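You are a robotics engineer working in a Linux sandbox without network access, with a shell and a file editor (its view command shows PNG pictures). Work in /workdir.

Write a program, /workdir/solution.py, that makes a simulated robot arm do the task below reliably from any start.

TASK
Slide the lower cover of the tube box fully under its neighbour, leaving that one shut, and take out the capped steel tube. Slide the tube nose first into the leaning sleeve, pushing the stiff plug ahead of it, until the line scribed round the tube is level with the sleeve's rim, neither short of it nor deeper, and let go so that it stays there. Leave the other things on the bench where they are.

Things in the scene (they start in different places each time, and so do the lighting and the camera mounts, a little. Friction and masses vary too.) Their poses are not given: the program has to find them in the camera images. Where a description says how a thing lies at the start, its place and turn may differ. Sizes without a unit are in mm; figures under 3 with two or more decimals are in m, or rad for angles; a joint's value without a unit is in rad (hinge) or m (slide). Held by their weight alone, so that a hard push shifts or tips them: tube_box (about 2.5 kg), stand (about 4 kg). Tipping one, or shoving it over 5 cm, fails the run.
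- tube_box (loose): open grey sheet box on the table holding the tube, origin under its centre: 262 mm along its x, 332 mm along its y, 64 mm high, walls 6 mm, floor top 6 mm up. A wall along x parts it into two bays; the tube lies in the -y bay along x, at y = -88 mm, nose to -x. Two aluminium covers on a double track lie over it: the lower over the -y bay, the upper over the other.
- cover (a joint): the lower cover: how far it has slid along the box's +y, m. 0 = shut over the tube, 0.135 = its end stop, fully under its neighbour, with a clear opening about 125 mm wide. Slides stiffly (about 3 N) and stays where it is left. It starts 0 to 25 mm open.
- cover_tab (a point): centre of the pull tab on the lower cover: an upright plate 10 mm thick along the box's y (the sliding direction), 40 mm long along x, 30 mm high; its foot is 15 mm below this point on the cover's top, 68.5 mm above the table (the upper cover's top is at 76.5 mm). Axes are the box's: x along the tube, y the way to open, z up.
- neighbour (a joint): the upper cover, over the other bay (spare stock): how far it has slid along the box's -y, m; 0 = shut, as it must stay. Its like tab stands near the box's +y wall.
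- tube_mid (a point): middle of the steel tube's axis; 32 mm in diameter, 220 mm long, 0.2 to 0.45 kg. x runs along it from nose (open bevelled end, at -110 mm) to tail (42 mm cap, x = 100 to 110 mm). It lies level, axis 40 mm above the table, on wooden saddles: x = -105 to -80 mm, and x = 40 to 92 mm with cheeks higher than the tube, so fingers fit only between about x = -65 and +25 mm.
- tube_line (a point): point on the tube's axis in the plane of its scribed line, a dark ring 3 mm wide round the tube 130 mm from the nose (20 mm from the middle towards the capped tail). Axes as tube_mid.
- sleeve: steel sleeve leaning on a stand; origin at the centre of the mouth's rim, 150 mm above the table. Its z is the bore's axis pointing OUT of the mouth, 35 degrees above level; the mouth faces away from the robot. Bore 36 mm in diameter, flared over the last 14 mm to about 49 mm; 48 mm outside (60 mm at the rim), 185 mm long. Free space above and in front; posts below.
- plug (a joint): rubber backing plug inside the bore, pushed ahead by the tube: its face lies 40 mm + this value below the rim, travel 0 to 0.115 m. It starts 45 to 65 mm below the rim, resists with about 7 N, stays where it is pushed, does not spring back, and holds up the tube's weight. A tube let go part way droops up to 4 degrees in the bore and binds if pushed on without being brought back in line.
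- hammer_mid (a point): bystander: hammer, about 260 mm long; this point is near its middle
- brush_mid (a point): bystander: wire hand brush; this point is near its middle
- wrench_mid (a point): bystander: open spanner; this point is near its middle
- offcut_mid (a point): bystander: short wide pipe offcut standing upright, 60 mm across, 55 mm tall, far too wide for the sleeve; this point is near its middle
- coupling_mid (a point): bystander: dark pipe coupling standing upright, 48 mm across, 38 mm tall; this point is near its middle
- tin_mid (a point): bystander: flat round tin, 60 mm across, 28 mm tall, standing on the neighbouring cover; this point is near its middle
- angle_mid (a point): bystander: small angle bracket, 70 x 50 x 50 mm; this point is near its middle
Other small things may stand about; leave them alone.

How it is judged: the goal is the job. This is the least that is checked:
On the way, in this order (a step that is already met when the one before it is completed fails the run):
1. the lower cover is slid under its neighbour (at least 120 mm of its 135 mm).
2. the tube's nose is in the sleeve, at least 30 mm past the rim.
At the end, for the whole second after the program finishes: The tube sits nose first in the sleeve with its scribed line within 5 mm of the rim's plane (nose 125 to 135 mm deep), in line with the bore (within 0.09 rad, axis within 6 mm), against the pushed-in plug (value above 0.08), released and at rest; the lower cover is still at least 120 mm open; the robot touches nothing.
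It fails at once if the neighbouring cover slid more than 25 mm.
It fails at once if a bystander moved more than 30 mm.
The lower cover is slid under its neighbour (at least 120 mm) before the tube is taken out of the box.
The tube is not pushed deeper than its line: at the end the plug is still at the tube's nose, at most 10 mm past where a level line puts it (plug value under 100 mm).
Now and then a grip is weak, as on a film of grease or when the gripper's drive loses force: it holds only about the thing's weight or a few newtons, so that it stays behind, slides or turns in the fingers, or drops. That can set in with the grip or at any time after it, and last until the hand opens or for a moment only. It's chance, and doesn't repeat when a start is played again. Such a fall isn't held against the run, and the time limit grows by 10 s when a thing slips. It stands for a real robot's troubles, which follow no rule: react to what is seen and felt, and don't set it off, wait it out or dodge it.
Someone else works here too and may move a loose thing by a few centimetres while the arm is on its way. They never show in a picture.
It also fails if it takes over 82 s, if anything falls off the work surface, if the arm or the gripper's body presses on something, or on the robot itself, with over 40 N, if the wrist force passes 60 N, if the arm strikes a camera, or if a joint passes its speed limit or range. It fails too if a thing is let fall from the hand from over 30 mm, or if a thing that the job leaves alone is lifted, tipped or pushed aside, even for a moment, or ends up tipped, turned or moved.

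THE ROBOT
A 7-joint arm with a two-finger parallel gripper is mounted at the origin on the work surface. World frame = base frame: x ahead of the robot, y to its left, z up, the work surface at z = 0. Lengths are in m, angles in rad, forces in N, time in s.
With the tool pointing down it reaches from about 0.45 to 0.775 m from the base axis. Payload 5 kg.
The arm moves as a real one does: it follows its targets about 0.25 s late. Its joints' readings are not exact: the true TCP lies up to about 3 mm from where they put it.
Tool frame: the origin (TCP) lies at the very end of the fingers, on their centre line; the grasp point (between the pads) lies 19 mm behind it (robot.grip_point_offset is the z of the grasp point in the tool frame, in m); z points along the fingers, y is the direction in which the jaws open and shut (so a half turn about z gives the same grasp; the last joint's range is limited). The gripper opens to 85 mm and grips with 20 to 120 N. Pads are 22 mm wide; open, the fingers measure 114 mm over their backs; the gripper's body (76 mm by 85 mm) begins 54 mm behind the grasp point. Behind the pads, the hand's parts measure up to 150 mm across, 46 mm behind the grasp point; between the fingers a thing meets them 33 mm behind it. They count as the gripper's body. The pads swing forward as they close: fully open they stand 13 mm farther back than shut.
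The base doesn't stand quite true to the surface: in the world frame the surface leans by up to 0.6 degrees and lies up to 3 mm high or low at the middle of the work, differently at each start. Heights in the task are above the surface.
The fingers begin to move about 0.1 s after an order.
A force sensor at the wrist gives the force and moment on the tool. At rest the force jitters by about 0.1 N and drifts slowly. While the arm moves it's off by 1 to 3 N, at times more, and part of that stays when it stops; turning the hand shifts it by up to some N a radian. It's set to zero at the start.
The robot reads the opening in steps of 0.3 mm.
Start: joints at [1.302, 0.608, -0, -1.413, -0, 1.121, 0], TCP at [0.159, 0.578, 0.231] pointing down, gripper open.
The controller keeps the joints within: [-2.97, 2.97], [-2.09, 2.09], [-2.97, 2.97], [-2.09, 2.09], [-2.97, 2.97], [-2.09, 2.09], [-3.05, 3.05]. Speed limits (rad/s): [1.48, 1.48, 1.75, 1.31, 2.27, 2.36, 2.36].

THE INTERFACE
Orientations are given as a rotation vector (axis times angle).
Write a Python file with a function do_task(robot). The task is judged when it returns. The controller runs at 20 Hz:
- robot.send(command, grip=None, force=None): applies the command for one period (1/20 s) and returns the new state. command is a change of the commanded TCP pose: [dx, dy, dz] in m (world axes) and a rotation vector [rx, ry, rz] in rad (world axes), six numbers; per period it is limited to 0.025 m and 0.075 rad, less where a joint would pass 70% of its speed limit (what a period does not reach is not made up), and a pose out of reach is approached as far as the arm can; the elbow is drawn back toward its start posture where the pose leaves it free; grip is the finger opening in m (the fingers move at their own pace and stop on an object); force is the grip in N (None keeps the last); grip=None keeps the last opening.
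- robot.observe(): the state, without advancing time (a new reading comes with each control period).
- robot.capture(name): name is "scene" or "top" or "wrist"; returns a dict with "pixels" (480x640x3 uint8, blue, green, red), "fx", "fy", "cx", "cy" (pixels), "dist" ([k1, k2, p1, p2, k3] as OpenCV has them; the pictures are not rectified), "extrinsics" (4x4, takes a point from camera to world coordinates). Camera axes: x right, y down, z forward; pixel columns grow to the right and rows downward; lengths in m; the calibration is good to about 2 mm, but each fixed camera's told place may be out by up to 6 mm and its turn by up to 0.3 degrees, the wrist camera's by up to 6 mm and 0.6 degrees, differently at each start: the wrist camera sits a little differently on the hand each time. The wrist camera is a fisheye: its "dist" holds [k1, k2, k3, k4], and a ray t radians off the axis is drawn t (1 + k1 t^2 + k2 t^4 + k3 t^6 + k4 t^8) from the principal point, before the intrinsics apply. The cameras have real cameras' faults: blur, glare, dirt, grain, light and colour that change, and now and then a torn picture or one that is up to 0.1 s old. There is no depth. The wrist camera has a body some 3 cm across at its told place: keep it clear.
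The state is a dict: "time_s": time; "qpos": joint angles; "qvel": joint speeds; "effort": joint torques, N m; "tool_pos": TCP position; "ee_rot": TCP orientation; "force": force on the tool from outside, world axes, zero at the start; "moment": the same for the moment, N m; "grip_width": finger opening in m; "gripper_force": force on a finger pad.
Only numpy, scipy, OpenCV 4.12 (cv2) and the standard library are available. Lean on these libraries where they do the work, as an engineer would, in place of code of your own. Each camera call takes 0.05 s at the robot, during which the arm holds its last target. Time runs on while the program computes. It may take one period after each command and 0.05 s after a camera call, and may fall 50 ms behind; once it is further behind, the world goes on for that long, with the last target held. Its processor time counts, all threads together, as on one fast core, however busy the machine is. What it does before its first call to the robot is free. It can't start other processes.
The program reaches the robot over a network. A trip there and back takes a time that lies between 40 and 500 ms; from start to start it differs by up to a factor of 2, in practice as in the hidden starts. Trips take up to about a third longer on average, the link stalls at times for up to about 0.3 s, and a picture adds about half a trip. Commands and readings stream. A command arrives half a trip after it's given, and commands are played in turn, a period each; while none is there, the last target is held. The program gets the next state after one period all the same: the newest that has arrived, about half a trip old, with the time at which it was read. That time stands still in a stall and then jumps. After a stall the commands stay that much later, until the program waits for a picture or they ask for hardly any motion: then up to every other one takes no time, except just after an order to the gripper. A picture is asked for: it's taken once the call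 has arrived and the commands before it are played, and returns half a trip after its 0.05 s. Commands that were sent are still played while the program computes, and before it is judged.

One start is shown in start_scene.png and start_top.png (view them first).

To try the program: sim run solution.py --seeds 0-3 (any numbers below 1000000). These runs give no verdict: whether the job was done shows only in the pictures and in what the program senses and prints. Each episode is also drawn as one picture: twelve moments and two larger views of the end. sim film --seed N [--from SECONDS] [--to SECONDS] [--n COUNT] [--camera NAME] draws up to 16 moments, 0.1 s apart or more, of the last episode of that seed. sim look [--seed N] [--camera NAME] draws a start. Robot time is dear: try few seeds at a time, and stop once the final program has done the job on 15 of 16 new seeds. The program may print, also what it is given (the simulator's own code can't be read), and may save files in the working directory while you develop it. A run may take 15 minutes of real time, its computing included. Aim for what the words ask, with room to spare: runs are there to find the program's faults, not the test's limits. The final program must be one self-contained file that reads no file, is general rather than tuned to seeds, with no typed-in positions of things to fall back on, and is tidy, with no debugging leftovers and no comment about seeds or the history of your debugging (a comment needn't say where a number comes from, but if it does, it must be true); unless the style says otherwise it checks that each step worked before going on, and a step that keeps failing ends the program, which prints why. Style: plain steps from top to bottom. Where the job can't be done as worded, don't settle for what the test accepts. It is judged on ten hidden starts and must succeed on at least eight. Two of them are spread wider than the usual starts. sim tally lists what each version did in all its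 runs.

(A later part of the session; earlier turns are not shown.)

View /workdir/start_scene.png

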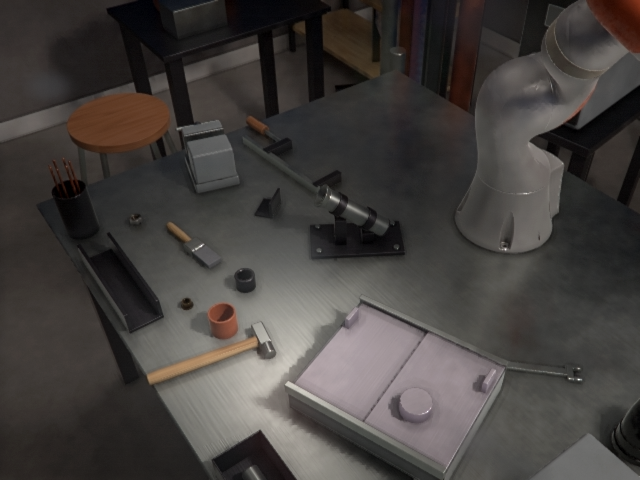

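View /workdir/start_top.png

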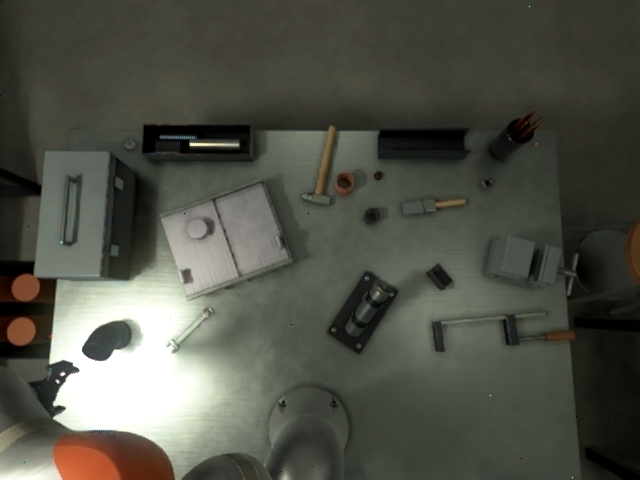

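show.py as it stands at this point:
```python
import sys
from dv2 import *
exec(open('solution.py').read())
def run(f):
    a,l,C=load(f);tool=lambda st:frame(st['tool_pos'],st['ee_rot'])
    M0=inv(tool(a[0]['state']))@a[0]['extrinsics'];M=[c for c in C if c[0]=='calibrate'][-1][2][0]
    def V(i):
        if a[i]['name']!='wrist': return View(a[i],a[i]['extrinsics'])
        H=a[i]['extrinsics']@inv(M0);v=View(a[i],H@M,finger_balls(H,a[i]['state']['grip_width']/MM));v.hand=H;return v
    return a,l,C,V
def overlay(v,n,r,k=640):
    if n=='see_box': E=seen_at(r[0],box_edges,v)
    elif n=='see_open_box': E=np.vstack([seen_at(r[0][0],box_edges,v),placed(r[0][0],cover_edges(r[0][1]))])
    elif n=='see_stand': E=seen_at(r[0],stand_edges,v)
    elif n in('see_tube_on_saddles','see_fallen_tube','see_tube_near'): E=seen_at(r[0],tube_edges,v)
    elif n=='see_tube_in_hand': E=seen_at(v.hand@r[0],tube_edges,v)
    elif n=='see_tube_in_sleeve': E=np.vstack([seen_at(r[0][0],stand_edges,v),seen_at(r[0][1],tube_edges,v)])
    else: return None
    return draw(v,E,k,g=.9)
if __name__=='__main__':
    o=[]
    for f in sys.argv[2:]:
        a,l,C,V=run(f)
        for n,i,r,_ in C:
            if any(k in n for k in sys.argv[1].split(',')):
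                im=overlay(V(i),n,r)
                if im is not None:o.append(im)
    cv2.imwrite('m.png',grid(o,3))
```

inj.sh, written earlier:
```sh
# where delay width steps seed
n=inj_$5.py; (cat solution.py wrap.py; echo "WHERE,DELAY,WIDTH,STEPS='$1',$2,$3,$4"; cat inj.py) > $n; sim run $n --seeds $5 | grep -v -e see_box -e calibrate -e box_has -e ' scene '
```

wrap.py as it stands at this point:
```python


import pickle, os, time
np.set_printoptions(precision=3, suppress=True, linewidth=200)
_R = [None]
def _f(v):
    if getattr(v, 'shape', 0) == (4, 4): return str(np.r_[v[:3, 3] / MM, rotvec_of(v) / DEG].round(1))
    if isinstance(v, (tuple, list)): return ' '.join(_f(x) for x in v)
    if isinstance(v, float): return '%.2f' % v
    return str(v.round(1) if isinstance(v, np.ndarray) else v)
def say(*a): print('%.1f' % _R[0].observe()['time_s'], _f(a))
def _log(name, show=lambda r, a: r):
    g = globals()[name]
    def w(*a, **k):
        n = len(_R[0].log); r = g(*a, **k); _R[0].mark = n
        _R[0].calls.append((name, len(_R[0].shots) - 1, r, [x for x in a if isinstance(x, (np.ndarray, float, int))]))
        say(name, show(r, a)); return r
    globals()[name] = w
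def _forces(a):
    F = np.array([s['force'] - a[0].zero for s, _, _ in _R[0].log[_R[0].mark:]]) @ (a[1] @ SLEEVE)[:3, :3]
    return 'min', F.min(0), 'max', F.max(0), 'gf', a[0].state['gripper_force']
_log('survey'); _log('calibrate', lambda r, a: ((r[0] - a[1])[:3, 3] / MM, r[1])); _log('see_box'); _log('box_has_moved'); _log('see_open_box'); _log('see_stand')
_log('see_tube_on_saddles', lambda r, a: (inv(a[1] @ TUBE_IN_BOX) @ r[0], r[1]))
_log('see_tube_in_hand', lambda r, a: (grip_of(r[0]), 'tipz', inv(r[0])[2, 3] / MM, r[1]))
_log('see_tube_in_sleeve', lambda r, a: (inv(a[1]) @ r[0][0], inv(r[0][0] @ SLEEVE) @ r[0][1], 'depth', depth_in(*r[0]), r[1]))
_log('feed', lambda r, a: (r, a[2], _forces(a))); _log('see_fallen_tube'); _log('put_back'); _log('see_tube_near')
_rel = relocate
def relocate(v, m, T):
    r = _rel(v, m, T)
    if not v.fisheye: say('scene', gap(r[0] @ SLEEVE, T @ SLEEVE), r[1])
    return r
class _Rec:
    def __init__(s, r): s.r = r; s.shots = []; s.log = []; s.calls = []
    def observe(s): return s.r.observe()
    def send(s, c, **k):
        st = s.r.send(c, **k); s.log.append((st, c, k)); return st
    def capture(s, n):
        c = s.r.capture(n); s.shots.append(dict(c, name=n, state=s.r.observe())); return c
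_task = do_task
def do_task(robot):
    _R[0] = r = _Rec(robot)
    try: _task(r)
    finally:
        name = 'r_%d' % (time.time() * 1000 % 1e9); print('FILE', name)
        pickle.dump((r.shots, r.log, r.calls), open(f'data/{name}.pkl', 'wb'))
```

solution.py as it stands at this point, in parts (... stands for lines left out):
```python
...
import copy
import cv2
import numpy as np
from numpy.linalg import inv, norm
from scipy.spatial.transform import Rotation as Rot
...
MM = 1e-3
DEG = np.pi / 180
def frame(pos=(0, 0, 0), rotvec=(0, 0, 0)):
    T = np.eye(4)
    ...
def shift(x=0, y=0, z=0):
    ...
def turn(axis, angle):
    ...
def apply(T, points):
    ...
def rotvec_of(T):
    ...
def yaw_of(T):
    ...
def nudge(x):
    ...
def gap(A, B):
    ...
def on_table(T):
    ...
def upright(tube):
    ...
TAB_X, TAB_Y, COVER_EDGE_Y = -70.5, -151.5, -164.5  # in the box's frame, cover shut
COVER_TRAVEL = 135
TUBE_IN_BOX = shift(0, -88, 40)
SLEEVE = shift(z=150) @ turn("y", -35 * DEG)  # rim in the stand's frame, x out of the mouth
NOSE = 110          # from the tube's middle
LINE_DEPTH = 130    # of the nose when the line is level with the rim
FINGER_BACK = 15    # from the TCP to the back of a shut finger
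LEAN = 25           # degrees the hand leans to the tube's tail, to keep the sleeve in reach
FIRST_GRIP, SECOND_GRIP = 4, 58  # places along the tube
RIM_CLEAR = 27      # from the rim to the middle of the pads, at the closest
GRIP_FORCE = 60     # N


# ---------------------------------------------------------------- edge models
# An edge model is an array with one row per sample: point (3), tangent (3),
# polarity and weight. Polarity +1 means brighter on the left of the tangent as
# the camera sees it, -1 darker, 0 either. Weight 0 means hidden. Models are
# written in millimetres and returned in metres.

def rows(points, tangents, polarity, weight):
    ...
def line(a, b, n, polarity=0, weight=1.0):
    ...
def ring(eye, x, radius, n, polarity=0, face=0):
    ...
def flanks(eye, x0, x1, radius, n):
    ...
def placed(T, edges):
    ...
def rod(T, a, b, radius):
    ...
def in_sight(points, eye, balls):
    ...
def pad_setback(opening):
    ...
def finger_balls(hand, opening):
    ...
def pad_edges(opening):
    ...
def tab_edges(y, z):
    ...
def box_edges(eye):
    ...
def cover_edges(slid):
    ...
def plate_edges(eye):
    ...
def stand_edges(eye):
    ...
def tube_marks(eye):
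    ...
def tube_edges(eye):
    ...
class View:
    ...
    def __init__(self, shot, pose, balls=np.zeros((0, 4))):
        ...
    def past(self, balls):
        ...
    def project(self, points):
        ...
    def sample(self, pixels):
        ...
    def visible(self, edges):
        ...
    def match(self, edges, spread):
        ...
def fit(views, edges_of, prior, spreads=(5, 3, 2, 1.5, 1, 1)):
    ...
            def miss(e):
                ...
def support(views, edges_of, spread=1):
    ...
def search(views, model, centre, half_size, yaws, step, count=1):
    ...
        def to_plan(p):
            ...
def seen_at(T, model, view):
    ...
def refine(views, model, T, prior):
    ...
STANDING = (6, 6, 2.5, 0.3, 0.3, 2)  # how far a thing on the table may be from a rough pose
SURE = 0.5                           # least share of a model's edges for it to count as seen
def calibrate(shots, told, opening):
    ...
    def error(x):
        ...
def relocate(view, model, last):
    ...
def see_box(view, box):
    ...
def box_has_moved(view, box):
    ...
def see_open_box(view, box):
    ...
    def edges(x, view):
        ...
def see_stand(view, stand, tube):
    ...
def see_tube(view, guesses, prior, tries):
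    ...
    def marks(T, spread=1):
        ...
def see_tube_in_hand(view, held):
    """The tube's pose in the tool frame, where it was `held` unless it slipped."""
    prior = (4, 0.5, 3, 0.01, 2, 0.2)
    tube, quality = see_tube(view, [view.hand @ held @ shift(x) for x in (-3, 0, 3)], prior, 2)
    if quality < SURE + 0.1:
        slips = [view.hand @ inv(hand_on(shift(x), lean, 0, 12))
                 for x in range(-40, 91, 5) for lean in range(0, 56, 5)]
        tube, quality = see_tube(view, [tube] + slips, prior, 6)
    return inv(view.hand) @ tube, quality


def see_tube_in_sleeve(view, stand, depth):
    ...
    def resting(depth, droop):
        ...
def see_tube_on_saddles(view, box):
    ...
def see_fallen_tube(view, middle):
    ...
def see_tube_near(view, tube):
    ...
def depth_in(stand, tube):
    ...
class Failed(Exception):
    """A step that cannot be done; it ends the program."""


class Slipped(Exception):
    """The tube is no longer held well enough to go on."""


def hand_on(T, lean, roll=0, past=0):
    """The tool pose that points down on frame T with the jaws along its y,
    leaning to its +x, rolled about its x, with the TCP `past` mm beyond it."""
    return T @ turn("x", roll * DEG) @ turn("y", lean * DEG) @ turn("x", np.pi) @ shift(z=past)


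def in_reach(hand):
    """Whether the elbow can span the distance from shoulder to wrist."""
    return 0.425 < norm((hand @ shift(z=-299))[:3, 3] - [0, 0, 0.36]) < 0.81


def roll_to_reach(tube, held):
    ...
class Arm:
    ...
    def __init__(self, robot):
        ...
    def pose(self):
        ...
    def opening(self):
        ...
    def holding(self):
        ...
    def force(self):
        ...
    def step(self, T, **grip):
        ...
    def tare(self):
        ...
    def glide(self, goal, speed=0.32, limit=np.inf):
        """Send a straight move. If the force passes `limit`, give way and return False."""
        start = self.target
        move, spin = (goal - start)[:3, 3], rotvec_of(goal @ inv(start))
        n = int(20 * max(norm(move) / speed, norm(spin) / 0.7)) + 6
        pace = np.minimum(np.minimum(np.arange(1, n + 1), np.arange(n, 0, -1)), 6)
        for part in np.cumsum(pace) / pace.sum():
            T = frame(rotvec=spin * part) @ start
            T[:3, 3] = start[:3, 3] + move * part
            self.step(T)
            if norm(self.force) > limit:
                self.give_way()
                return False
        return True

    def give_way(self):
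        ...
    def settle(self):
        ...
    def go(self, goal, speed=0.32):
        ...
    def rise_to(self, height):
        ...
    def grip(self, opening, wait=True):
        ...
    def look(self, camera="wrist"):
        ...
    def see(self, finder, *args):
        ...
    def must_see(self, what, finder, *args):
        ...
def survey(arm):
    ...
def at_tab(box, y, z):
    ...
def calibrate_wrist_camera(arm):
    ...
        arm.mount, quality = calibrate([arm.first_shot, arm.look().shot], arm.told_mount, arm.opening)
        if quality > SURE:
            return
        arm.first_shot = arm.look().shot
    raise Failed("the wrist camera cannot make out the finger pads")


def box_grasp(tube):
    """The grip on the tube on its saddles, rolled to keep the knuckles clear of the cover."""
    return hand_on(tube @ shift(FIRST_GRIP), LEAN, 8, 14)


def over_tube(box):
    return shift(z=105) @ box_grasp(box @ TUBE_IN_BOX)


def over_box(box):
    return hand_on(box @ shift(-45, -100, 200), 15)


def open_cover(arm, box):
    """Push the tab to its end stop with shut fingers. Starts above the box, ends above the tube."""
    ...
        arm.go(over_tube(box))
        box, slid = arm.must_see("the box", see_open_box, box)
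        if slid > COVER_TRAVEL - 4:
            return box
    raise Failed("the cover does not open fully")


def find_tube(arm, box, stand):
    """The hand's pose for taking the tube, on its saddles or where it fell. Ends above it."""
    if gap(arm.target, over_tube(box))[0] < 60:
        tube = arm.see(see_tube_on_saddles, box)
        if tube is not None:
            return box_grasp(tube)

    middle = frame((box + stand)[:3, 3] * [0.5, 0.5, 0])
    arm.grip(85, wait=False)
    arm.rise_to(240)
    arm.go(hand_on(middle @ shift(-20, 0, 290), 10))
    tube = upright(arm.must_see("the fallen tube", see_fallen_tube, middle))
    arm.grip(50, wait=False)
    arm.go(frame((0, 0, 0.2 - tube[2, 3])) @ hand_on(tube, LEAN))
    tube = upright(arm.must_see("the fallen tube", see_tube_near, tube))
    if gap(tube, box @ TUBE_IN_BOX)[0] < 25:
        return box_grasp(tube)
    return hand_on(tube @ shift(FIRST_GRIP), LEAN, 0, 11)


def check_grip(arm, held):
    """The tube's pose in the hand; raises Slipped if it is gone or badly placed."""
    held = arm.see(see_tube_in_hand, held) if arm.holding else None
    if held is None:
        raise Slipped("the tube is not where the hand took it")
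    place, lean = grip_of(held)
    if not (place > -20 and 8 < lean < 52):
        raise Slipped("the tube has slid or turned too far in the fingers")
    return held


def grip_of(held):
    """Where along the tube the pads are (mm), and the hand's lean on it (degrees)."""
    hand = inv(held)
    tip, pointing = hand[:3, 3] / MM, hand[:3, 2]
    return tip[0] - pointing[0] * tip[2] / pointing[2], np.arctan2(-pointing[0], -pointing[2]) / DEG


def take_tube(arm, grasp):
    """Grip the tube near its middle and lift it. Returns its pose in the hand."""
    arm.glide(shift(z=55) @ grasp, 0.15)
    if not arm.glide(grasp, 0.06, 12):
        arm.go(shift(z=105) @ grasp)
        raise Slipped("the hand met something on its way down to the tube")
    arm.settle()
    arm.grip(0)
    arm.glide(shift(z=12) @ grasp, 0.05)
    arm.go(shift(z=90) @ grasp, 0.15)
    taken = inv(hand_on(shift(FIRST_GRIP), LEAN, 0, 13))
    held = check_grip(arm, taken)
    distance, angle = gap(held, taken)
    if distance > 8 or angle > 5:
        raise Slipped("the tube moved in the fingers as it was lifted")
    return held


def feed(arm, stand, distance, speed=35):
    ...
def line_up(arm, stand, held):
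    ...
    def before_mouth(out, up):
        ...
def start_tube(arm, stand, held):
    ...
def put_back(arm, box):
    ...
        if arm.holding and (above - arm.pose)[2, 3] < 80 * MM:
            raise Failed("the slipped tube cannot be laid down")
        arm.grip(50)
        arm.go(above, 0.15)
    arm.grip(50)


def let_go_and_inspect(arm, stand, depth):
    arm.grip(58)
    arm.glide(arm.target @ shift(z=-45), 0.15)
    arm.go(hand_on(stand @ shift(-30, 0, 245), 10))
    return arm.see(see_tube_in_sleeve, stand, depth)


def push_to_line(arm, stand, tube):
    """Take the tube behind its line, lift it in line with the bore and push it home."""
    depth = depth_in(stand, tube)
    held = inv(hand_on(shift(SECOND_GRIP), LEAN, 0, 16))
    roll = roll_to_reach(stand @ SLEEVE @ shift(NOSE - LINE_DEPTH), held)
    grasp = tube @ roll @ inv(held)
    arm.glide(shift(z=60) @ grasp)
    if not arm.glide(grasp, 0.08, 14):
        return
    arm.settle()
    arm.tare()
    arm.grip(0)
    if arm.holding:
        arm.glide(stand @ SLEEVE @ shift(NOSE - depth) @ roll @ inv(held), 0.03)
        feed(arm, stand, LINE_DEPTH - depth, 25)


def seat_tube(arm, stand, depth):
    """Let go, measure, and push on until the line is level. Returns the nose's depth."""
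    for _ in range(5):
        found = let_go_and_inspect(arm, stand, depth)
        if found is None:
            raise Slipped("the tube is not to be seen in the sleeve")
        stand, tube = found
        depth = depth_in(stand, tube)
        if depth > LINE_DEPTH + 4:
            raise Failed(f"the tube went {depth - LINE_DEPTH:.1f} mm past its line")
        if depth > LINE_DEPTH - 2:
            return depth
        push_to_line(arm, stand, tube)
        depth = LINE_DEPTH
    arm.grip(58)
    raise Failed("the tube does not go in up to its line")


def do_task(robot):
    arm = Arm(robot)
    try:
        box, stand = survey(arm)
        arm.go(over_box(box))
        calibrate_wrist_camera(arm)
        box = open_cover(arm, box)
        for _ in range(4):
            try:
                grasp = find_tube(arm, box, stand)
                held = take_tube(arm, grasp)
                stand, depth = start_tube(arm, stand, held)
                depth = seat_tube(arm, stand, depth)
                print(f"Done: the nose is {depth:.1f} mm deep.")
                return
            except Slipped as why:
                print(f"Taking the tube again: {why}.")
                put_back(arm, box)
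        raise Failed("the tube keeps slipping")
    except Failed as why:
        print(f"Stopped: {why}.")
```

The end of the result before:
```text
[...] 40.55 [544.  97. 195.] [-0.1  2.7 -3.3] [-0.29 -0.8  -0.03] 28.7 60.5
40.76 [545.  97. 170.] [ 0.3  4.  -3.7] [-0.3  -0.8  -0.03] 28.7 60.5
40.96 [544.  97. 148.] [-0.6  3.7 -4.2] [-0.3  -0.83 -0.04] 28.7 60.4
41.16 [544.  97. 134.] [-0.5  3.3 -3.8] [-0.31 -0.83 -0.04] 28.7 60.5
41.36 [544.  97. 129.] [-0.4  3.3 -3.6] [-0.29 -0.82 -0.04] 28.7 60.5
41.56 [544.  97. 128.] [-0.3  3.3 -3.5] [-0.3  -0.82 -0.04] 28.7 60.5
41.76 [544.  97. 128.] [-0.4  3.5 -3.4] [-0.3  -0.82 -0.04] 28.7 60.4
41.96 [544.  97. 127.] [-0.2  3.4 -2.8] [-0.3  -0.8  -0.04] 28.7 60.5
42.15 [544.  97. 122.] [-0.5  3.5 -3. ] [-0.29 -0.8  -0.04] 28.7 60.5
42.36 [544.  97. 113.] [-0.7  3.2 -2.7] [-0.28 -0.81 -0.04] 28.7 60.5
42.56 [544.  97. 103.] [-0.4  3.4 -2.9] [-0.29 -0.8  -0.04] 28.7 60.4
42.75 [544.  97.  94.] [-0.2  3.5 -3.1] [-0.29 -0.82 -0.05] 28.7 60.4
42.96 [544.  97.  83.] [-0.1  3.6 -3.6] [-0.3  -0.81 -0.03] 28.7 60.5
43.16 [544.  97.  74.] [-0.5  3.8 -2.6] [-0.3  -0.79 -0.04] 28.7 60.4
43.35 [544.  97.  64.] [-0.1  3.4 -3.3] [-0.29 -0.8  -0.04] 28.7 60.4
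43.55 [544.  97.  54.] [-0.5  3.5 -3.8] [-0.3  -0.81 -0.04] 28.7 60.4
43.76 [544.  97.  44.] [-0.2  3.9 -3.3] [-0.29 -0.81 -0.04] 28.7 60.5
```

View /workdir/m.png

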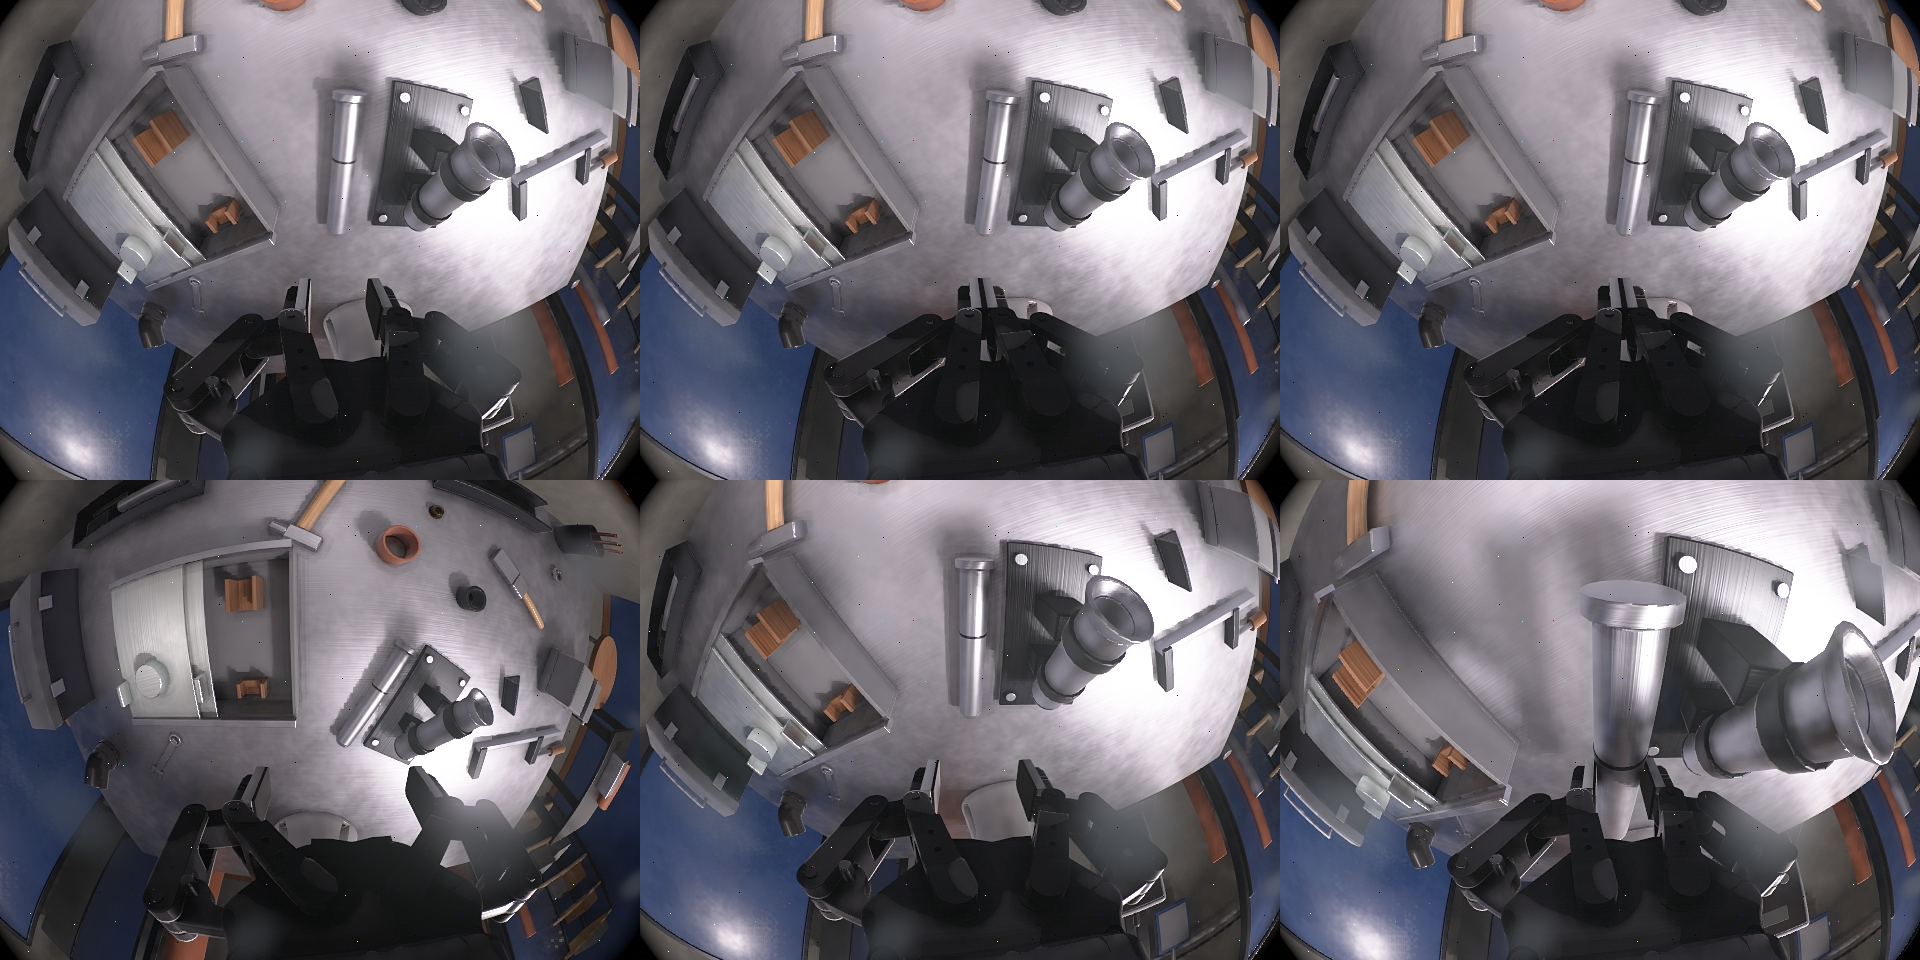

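```bash
cd /workdir; cat > t10.py <<'E'
from show import *
import show,glob
f=lambda v:np.r_[v[:3,3]/MM,rotvec_of(v)/DEG].round(1)
base=show.box_edges
models={'base':base,'inner':lambda e:np.vstack([base(e),line((-120,-160,64),(120,-160,64),14,-1)])}
for r in sorted(glob.glob('data/r_2185*')+glob.glob('data/r_218[6-9]*')):
    a,l,C,V=run(r[5:-4]);ids=[c[1] for c in C if c[0]=='see_box']
    for k,m in models.items():
        show.box_edges=m
        B,q=show.see_box(V(ids[0]),C[0][2][0]);B1,q1=show.see_box(V(ids[1]),B);(B2,sl),q2=show.see_open_box(V(ids[2]),B);T,q3=see_tube_on_saddles(V(ids[2]),B2)
        print(r[7:-4],k.ljust(5),f(B),'%.2f'%q,f(inv(B)@B1)[:3],'%.2f'%q1,f(inv(B)@B2),'%.1f %.2f'%(sl,q2),f(inv(B2@TUBE_IN_BOX)@T)[1:3])
E
python3 t10.py
```

```text
218554517 base  [472.6 221.7   2.8   0.4   0.1  11.7] 0.78 [-1.4  0.7  0.6] 0.80 [-0.3  0.9  0.4  0.3  0.1 -0.3] 134.4 0.73 [-0.2 -0.2]
218554517 inner [472.6 221.7   2.8   0.4   0.1  11.7] 0.79 [-1.4  0.6  0.6] 0.82 [-0.3  0.9  0.4  0.3  0.1 -0.3] 134.4 0.74 [-0.2 -0.2]
218555109 base  [471.2 326.4   0.6   0.4  -0.1  -9.6] 0.85 [-1.9  0.3  0.1] 0.88 [-0.9  0.4 -0.1  0.1  0.1 -0.2] 134.6 0.87 [-0.4 -0.4]
218555109 inner [471.2 326.2   0.8   0.3  -0.1  -9.6] 0.86 [-1.9  0.4  0. ] 0.89 [-0.9  0.5 -0.2  0.1  0.1 -0.2] 134.6 0.87 [-0.4 -0.5]
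218558690 base  [509.7 153.    1.9   0.1   0.3   0.5] 0.80 [ 3.1  0.8 -4.9] 0.63 [-0.3  0.4 -0.2  0.2  0.2  0.1] 134.6 0.79 [ 0.1 -0.4]
218558690 inner [509.6 153.    1.9   0.1   0.3   0.5] 0.81 [-7.6  0.7 -4.5] 0.63 [-0.3  0.4 -0.2  0.2  0.2  0.1] 134.6 0.81 [ 0.1 -0.4]
218621008 base  [475.4 146.2   1.9   0.2   0.2  15. ] 0.71 [-6.9  0.9 -4.5] 0.68 [ 0.5 -0.2 -1.2  0.7  0.1  0.1] 135.8 0.75 [1.3 1.7]
218621008 inner [475.3 146.4   1.5   0.2   0.3  15.1] 0.73 [-6.9  0.7 -4.2] 0.70 [ 0.5 -0.4 -0.9  0.7  0.   0. ] 135.8 0.76 [1.2 1.7]
218791265 base  [568.1 228.8   1.8   0.4  -0.   -5.3] 0.78 [-0.7  0.7 -0.7] 0.72 [-0.6 -0.5 -0.6  0.9 -0.   0.1] 136.7 0.84 [1.1 1.8]
218791265 inner [568.1 228.6   2.    0.3  -0.1  -5.3] 0.80 [-0.7  0.8 -0.8] 0.74 [-0.5 -0.3 -0.9  1.  -0.1  0.1] 136.7 0.84 [1.1 1.8]
218858963 base  [546.3 182.6  -3.1   0.1  -0.2   0.5] 0.76 [-3.6 -3.6  1.9] 0.73 [-0.2  0.7 -0.8  0.3 -0.5 -0.3] 134.3 0.77 [0.9 2. ]
218858963 inner [546.3 182.6  -3.1   0.1  -0.2   0.5] 0.69 [-3.4 -4.   2.2] 0.73 [-0.2  0.5 -0.6  0.3 -0.4 -0.2] 134.4 0.77 [1.  1.8]
218922421 base  [497.3 151.3  -2.8  -0.3   0.1   0.2] 0.79 [-2.6  1.   0.3] 0.79 [-1.7  0.8  0.  -0.   0.1 -0.3] 133.9 0.79 [-0.2 -0.5]
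218922421 inner [497.3 151.4  -2.9  -0.3   0.1   0.2] 0.72 [-2.6  0.9  0.3] 0.72 [-1.6  0.8  0.1 -0.   0.  -0.3] 133.9 0.79 [-0.3 -0.5]
```

```bash
cd /workdir; python3 - <<'E'
from show import *
o=[]
for f in ('r_218621008','r_218791265','r_218558690'):
    a,l,C,V=run(f);b=[c for c in C if c[0]=='see_box']
    o.append(overlay(V(b[0][1]),'see_box',b[0][2],950))
    c=[c for c in C if c[0]=='see_open_box'][0];t=[c for c in C if c[0]=='see_tube_on_saddles'][0];v=V(c[1])
    o.append(draw(v,np.vstack([seen_at(c[2][0][0],box_edges,v),placed(c[2][0][0],cover_edges(c[2][0][1])),seen_at(t[2][0],tube_edges,v)]),950,g=.8))
cv2.imwrite('m.png',grid(o,2))
E
```

View /workdir/m.png

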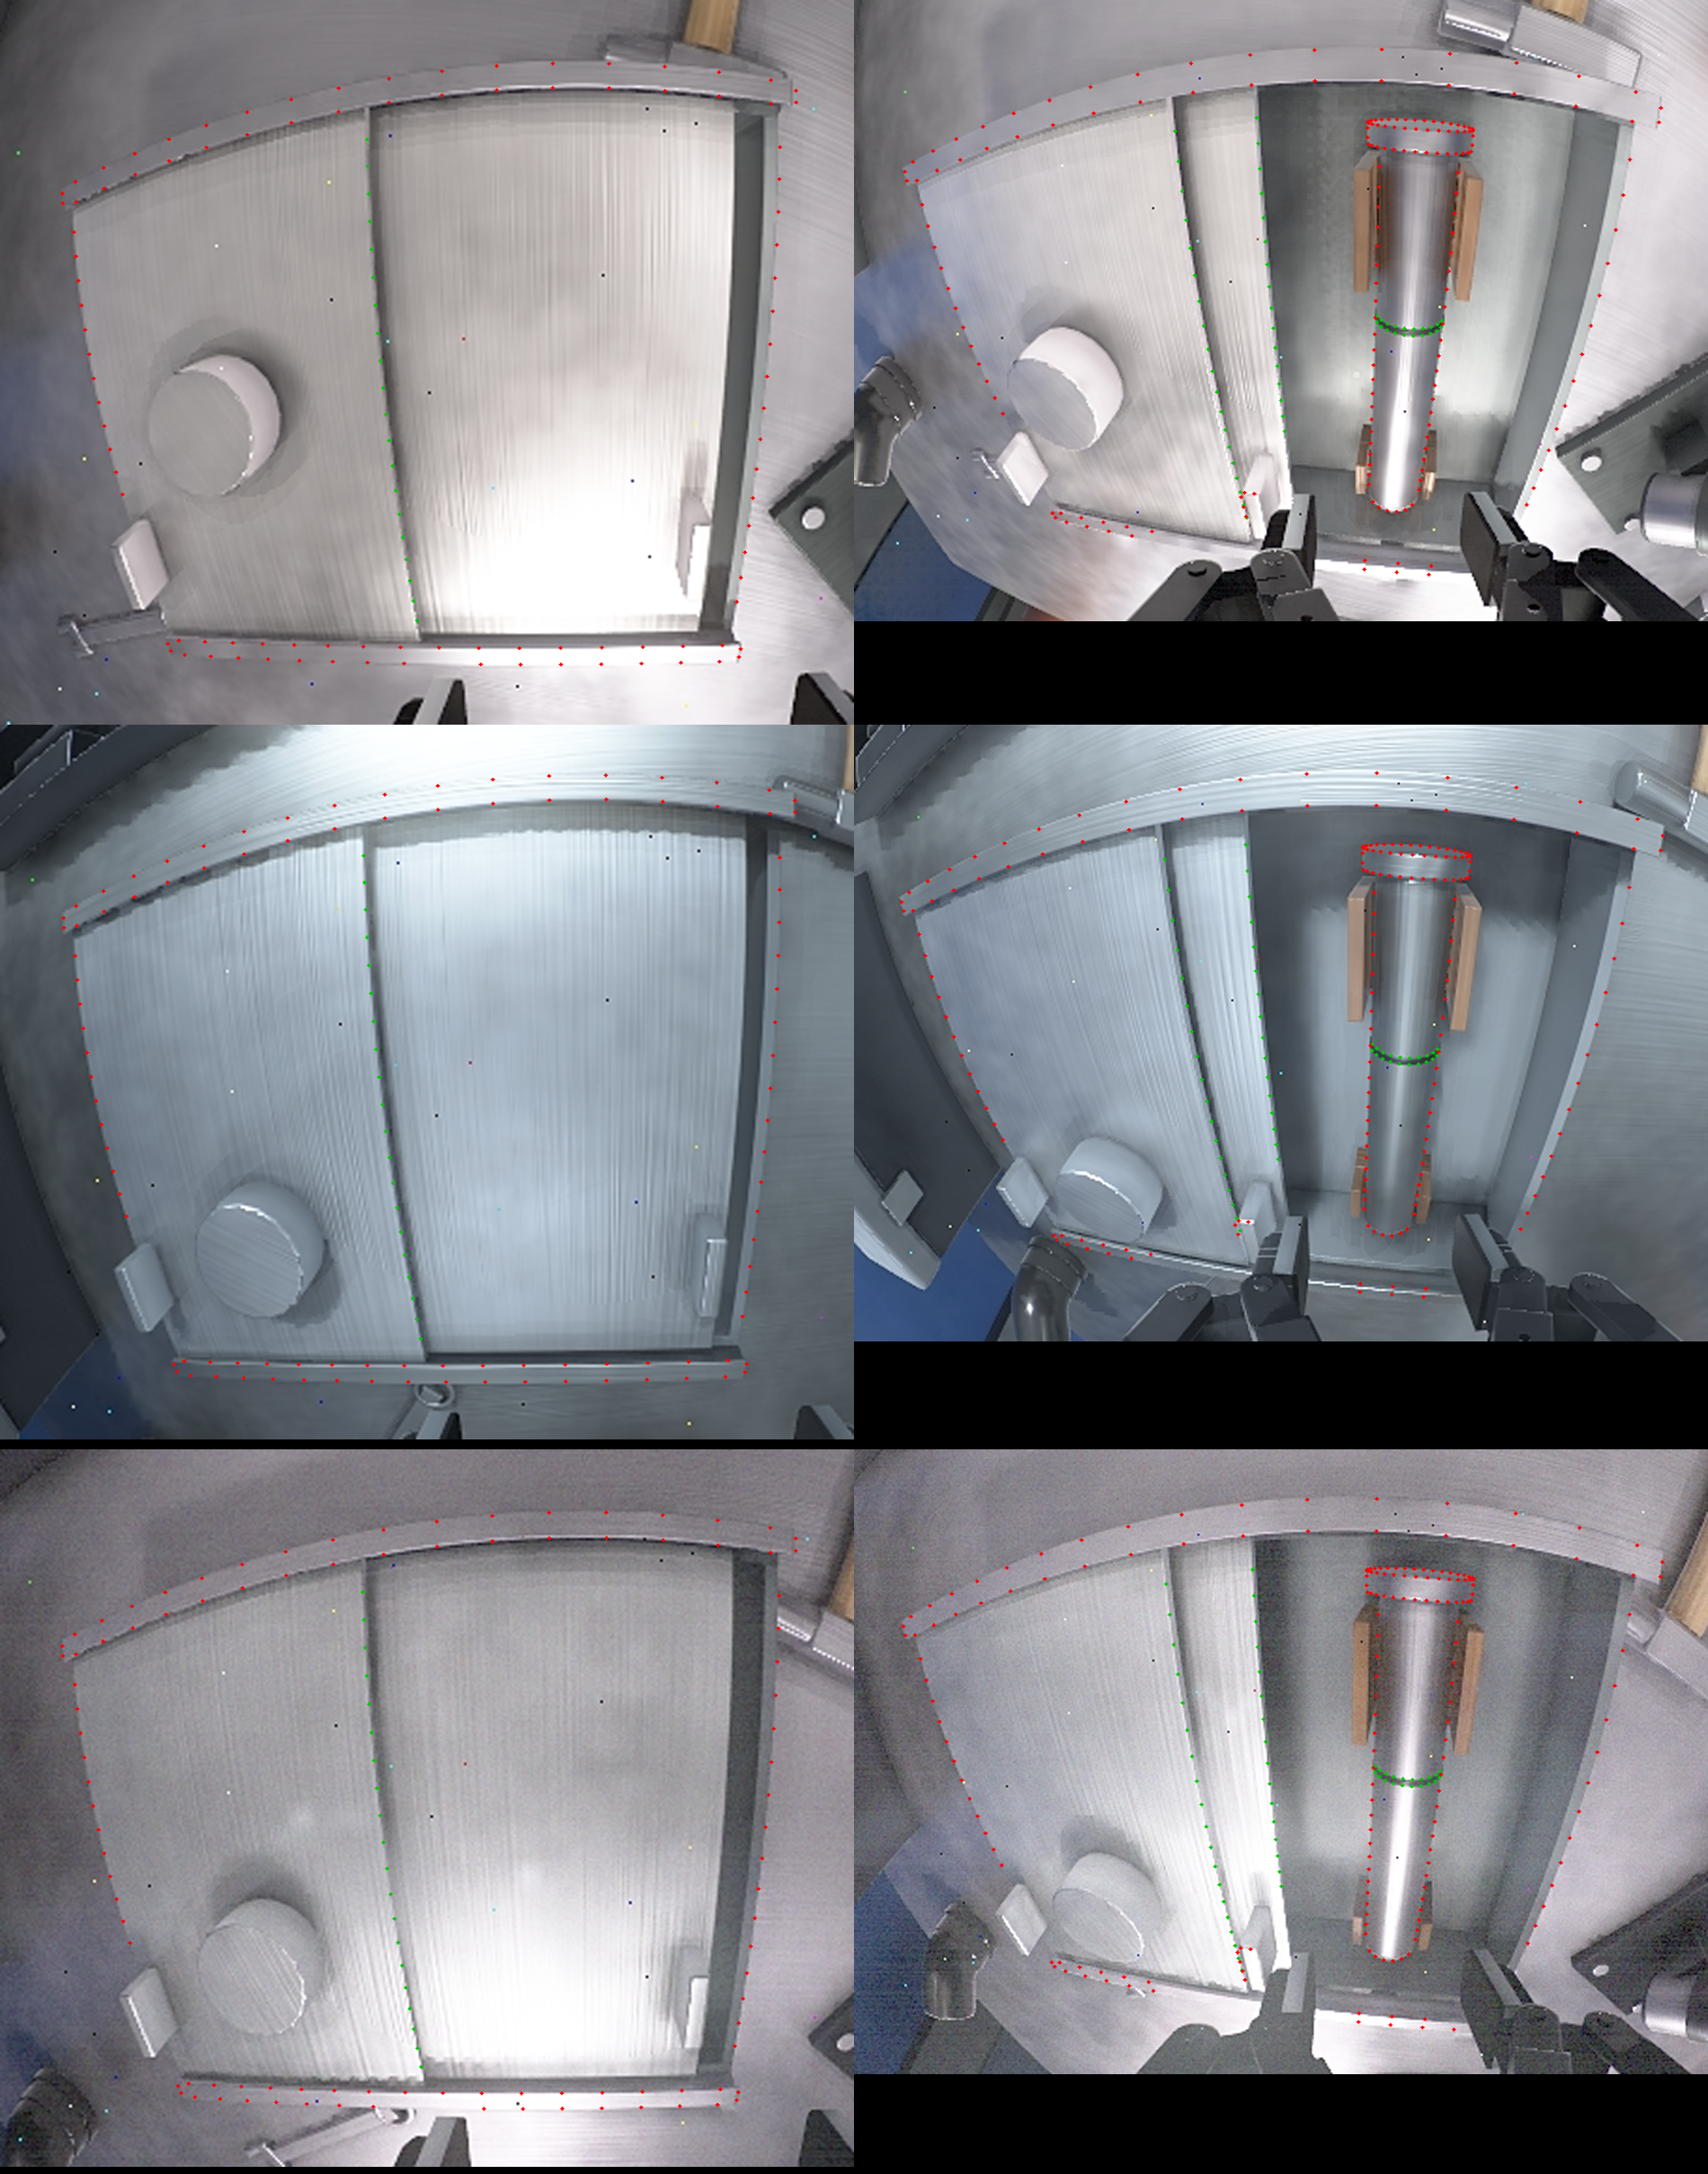

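```bash
cd /workdir; python3 - <<'E'
exec(open('ed.py').read())
between('def box_grasp(','def over_box','''def grip_at(place, lean, past):
    """The tube's pose in the tool frame for a grip at `place` along it."""
    return inv(hand_on(shift(place), lean, past))


def grip_of(held):
    """The reverse of grip_at: (place, lean, past)."""
    hand = inv(held)
    tip, pointing = hand[:3, 3] / MM, hand[:3, 2]
    past = tip[2] / pointing[2]
    return tip[0] - pointing[0] * past, np.arctan2(-pointing[0], -pointing[2]) / DEG, past


BOX_GRIP = grip_at(4, LEAN, 14)
BOX_ROLL = turn("x", 8 * DEG)     # keeps the knuckles clear of the open cover's edge
TABLE_GRIP = grip_at(4, 15, 13)   # keeps the fingertips off the table
TAIL_GRIP = grip_at(58, LEAN, 16)


def over_tube(box):
    return shift(z=105) @ box @ TUBE_IN_BOX @ BOX_ROLL @ inv(BOX_GRIP)


''')
# move the grip helpers next to hand_on
i=s.index('def grip_at(');j=s.index('def over_tube(');blk=s[i:j];s=s[:i]+s[j:]
i=s.index('def grip_of(');j=s.index('def take_tube(');s=s[:i]+s[j:]
i=s.index('def hand_on(');j=s.index('def in_reach(');s=s[:i]+s[j:]
rep('''# ---------------------------------------------------------------- edge models''','''def hand_on(T, lean, past=0):
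    """The tool pose that points down on frame T with the jaws along its y,
    leaning `lean` degrees to its +x, with the TCP `past` mm beyond it."""
    return T @ turn("y", lean * DEG) @ turn("x", np.pi) @ shift(z=past)


'''+blk+'''# ---------------------------------------------------------------- edge models''')
rep("FIRST_GRIP, SECOND_GRIP = 4, 58  # places along the tube\n","")
rep("view.hand @ inv(hand_on(shift(x), lean, 0, 12))","view.hand @ grip_at(x, lean, 12)")
between('def find_tube','def feed','''def find_tube(arm, box, stand):
    """The tube, on its saddles or where it fell, and the grip to take it with. Ends above it."""
    if gap(arm.target, over_tube(box))[0] < 60:
        tube = arm.see(see_tube_on_saddles, box)
        if tube is not None:
            return tube @ BOX_ROLL, BOX_GRIP

    middle = frame((box + stand)[:3, 3] * [0.5, 0.5, 0])
    arm.grip(85, wait=False)
    arm.rise_to(240)
    arm.go(hand_on(middle @ shift(-20, 0, 290), 10))
    tube = upright(arm.must_see("the fallen tube", see_fallen_tube, middle))
    arm.grip(50, wait=False)
    arm.go(frame((0, 0, 0.2 - tube[2, 3])) @ hand_on(tube, 15))
    tube = upright(arm.must_see("the fallen tube", see_tube_near, tube))
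    if gap(tube, box @ TUBE_IN_BOX)[0] < 15:
        return tube @ BOX_ROLL, BOX_GRIP
    return tube, TABLE_GRIP


def check_grip(arm, held):
    """The tube's pose in the hand; raises Slipped if it is gone or badly placed."""
    held = arm.see(see_tube_in_hand, held) if arm.holding else None
    if held is None:
        raise Slipped("the tube is not where the hand took it")
    place, lean, past = grip_of(held)
    if not (place > -20 and 5 < lean < 52 and past > 5):
        raise Slipped("the tube has slid or turned too far in the fingers")
    return held


def take_tube(arm, tube, grip):
    """Grip the tube and lift it. Returns its pose in the hand."""
    grasp = tube @ inv(grip)
    arm.glide(shift(z=55) @ grasp, 0.15)
    if not arm.glide(grasp, 0.05, 10):
        arm.go(shift(z=105) @ grasp)
        raise Slipped("the hand met something on its way down to the tube")
    arm.settle()
    arm.grip(0)
    arm.glide(shift(z=12) @ grasp, 0.05)
    arm.go(shift(z=90) @ grasp, 0.15)
    held = check_grip(arm, grip)
    distance, angle = gap(held, grip)
    if distance > 8 or angle > 5:
        raise Slipped("the tube moved in the fingers as it was lifted")
    return held


''')
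between('def feed','def let_go_and_inspect','''def feed(arm, stand, distance, limit=22):
    """Move `distance` mm into the bore, yielding to side forces. False if it jams."""
    bore = (stand @ SLEEVE)[:3, :3]
    for advance in distance * pace(abs(distance) / 32, 4):
        force = arm.force @ bore
        if force[0] > limit or norm(force[1:]) > 18:
            arm.give_way()
            return False
        give = 0.03 * (force[1:] - np.clip(force[1:], -3, 3))
        arm.step(frame(bore @ np.r_[-advance, give] * MM) @ arm.target)
    arm.settle()
    return True


def before_mouth(stand, held, out, up=0):
    """The hand's pose with the tube along the bore and its nose `out` of the mouth."""
    roll = roll_to_reach(stand @ SLEEVE @ shift(RIM_CLEAR - grip_of(held)[0]), held)
    return stand @ SLEEVE @ shift(NOSE + out, 0, up) @ roll @ inv(held)


def hover_at_mouth(arm, stand, held):
    """Hold the tube before and above the mouth. Returns its pose in the hand, once steady."""
    for _ in range(3):
        arm.go(before_mouth(stand, held, 35, 55))
        earlier, held = held, check_grip(arm, held)
        if max(gap(held, earlier)) < 2.5:
            return held
    raise Slipped("the tube keeps moving in the fingers")


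def stand_has_moved(arm, watched):
    now, quality = relocate(arm.look("scene"), stand_edges, watched)
    return quality > SURE and gap(watched @ SLEEVE, now @ SLEEVE)[0] > 8


def start_tube(arm, stand, held):
    """Feed the tube in until the fingers near the rim. Returns the stand and the depth."""
    for _ in range(4):
        arm.rise_to(215)
        arm.go(stand @ shift(-80, 135, 240) @ inv(held))
        held = check_grip(arm, held)
        stand = arm.must_see("the sleeve", see_stand, stand, arm.pose @ held)

        # From here on the hand hides the stand from the wrist camera, so the scene camera keeps watch.
        watched, _ = relocate(arm.look("scene"), stand_edges, stand)
        held = hover_at_mouth(arm, stand, held)
        if stand_has_moved(arm, watched):
            continue

        # Stop short of the plug to check: a tube that had slid forward would end too deep.
        arm.glide(before_mouth(stand, held, 12), 0.12)
        entered = feed(arm, stand, 12 + 40, limit=11) and not stand_has_moved(arm, watched)
        if not arm.holding:
            return stand, 50
        now = arm.see(see_tube_in_hand, held)
        if entered and now is not None:
            nose = (inv(stand @ SLEEVE) @ arm.pose @ now @ shift(-NOSE))[:3, 3] / MM
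            if nose[0] < -30 and norm(nose[1:]) < 12:
                depth = min(NOSE + grip_of(now)[0] - RIM_CLEAR, LINE_DEPTH - 25)
                feed(arm, stand, depth + nose[0])
                return stand, depth
        arm.go(before_mouth(stand, held, 45), 0.08)
        held = check_grip(arm, held)
        arm.rise_to(300)
    raise Failed("the tube does not enter the sleeve")


def put_back(arm, box):
    """Let a slipped tube down on its saddles, and end above them with the hand open."""
    above = over_tube(box)
    if arm.holding and gap(arm.target, above)[0] > 60:
        arm.rise_to(290)
        arm.go(shift(z=130) @ above)
    if arm.holding:
        # The tube may hang low in the fingers, so the hand stops well above where it took it.
        if arm.glide(above, 0.1, 15):
            arm.glide(shift(z=-90) @ above, 0.04, 15)
        arm.settle()
        arm.grip(50)
        arm.go(above, 0.15)
    arm.grip(50)


''')
between('def push_to_line','def seat_tube','''def push_to_line(arm, stand, tube):
    """Take the tube behind its line, lift it in line with the bore and push it home."""
    depth = depth_in(stand, tube)
    hand = roll_to_reach(stand @ SLEEVE @ shift(NOSE - LINE_DEPTH), TAIL_GRIP) @ inv(TAIL_GRIP)
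    arm.glide(shift(z=60) @ tube @ hand)
    if not arm.glide(tube @ hand, 0.08, 14):
        return
    arm.settle()
    arm.tare()
    arm.grip(0)
    if arm.holding:
        arm.glide(stand @ SLEEVE @ shift(NOSE - depth) @ hand, 0.03)
        feed(arm, stand, LINE_DEPTH - depth)


''')
rep('''        n = int(20 * max(norm(move) / speed, norm(spin) / 0.7)) + 6
        pace = np.minimum(np.minimum(np.arange(1, n + 1), np.arange(n, 0, -1)), 6)
        for part in np.cumsum(pace) / pace.sum():''','''        for part in np.cumsum(pace(max(norm(move) / speed, norm(spin) / 0.7), 6)):''')
rep('''def in_reach(''','''def pace(seconds, ramp):
    """Each period's share of a move that speeds up and slows down over `ramp` periods."""
    count = np.arange(1, int(20 * seconds) + ramp + 1)
    speed = np.minimum(np.minimum(count, count[::-1]), ramp)
    return speed / speed.sum()


def in_reach(''')
rep('''                grasp = find_tube(arm, box, stand)
                held = take_tube(arm, grasp)''','''                tube, grip = find_tube(arm, box, stand)
                held = take_tube(arm, tube, grip)''')
save()
w=open('wrap.py').read().replace(" 'tipz', inv(r[0])[2, 3] / MM,","");open('wrap.py','w').write(w)
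E
sed -i 's/line_up/start_tube/' inj.sh; bash inj.sh start_tube 1.3 0.036 6 10; bash inj.sh start_tube 5.0 0.036 6 11;  bash inj.sh start_tube 0.3 0.0325 2 12
```

```text
seed 10: stopped at 33.12 s: the force at the wrist passed 60 N (33.12 s, 3.81 s of it while the program computed)
  peaks (forces smoothed over 0.04 s; joint_speed as a share of its limit): {'wrist_N': 63.17, 'joint_speed': 0.55}
  printed:
    1.8 survey [568. 222.   0.   0.   0.  -3.] [ 508. -234.    0.    0.    0.  -40.]
    14.9 see_open_box [563.9 216.6   0.7   0.4   0.4  -3.2] 134.18 0.86
    15.2 see_tube_on_saddles [ 0.2 -0.1 -0.4 -0.  -0.3 -0.1] 0.82
    20.5 see_tube_in_hand 1.55 24.64 8.46 0.75
    21.8 INJECT [552.6  83.6 218.2]
    Taking the tube again: the tube is not where the hand took it.
    23.6 put_back None
    27.8 see_fallen_tube [ 478.5 -108.    10.3   -0.8   -2.3  -38. ] 0.64
    30.2 see_tube_near [ 475.1 -109.    15.8   -0.3   -1.   -38.2] 0.78
    FILE r_219095622
seed 10 drawn, picture: /workdir/pics/film_17_10.png
1 run
seed 11: stopped at 34.66 s: the force at the wrist passed 60 N (34.66 s, 4.22 s of it while the program computed)
  peaks (forces smoothed over 0.04 s; joint_speed as a share of its limit): {'wrist_N': 60.93, 'joint_speed': 0.67}
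  printed:
    1.1 survey [466. 318.   0.   0.   0.   3.] [ 556. -360.    0.    0.    0.  -15.]
    12.7 see_open_box [463.4 315.9  -7.4   0.4  -0.5   2.1] 134.54 0.80
    13.1 see_tube_on_saddles [-2.3  1.1  1.4  0.  -0.1  0.1] 0.81
    18.3 see_tube_in_hand 4.87 24.41 15.01 0.80
    21.5 see_tube_in_hand 4.87 24.34 14.81 0.83
    22.1 see_stand [ 558.  -361.    -2.6   -0.1   -0.   -14.7] 0.89
    23.3 INJECT [ 532.6 -233.8  231.1]
    Taking the tube again: the tube is not where the hand took it.
    25.1 put_back None
    29.0 see_fallen_tube [ 626.1 -245.6   16.6   -0.1   -0.9  -16.2] 0.61
    32.4 see_tube_near [ 623.5 -245.9   14.6   -0.3   -2.   -15.6] 0.73
    FILE r_219147464
seed 11 drawn, picture: /workdir/pics/film_18_11.png
1 run
seed 12: ran (61.53 s, 6.49 s of it while the program computed)
  peaks (forces smoothed over 0.04 s; joint_speed as a share of its limit): {'wrist_N': 13.67, 'joint_speed': 0.61}
  printed:
    1.3 survey [562. 252.   0.   0.   0.  12.] [ 418. -318.    0.    0.    0.  -25.]
    14.1 see_open_box [562.6 248.4  -1.    0.2  -0.4  12.3] 134.86 0.75
    14.5 see_tube_on_saddles [-0.6  0.2  0.3  0.  -0.2  0.1] 0.82
    19.5 see_tube_in_hand 4.57 24.74 14.02 0.74
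    19.9 INJECT [578.1 163.7 122.1]
    Taking the tube again: the tube is not where the hand took it.
    22.8 put_back None
    26.2 see_fallen_tube [578.2 171.3  32.4   0.5  -3.9  14.2] 0.64
    28.6 see_tube_near [578.3 167.7  36.5   0.2  -1.8  13.8] 0.63
    34.5 see_tube_in_hand 5.85 24.16 16.65 0.64
    37.8 see_tube_in_hand 5.89 23.86 16.73 0.70
    38.4 see_stand [ 415.1 -321.6   -0.1   -0.1   -0.5  -25.4] 0.84
    41.3 see_tube_in_hand 6.12 23.30 17.29 0.78
    44.8 feed True 52 min [-0.4 -1.5 -0.9] max [3.7 0.  1.4] gf 59.17
    45.6 see_tube_in_hand 6.11 22.88 17.26 0.76
    48.1 feed True 49.02 min [ 0.4 -1.5 -0.5] max [15.4  0.6  4.5] gf 60.01
    51.4 see_tube_in_sleeve [-0.6  0.3  0.8 -0.1 -0.1 -0. ] [23.1 -0.  -4.9 -0.   4.6 -0.2] depth 86.93 0.82
    57.0 feed True 43.07 min [-1.4 -0.3 -1.9] max [10.5  1.5  0.9] gf 59.64
    60.2 see_tube_in_sleeve [ 0.1  0.   0.1  0.  -0.   0. ] [-19.7   0.1  -2.5  -0.    2.8  -0. ] depth 129.75 0.84
    Done: the nose is 129.7 mm deep.
    FILE r_219228817
seed 12 drawn, picture: /workdir/pics/film_19_12.png
1 run
```

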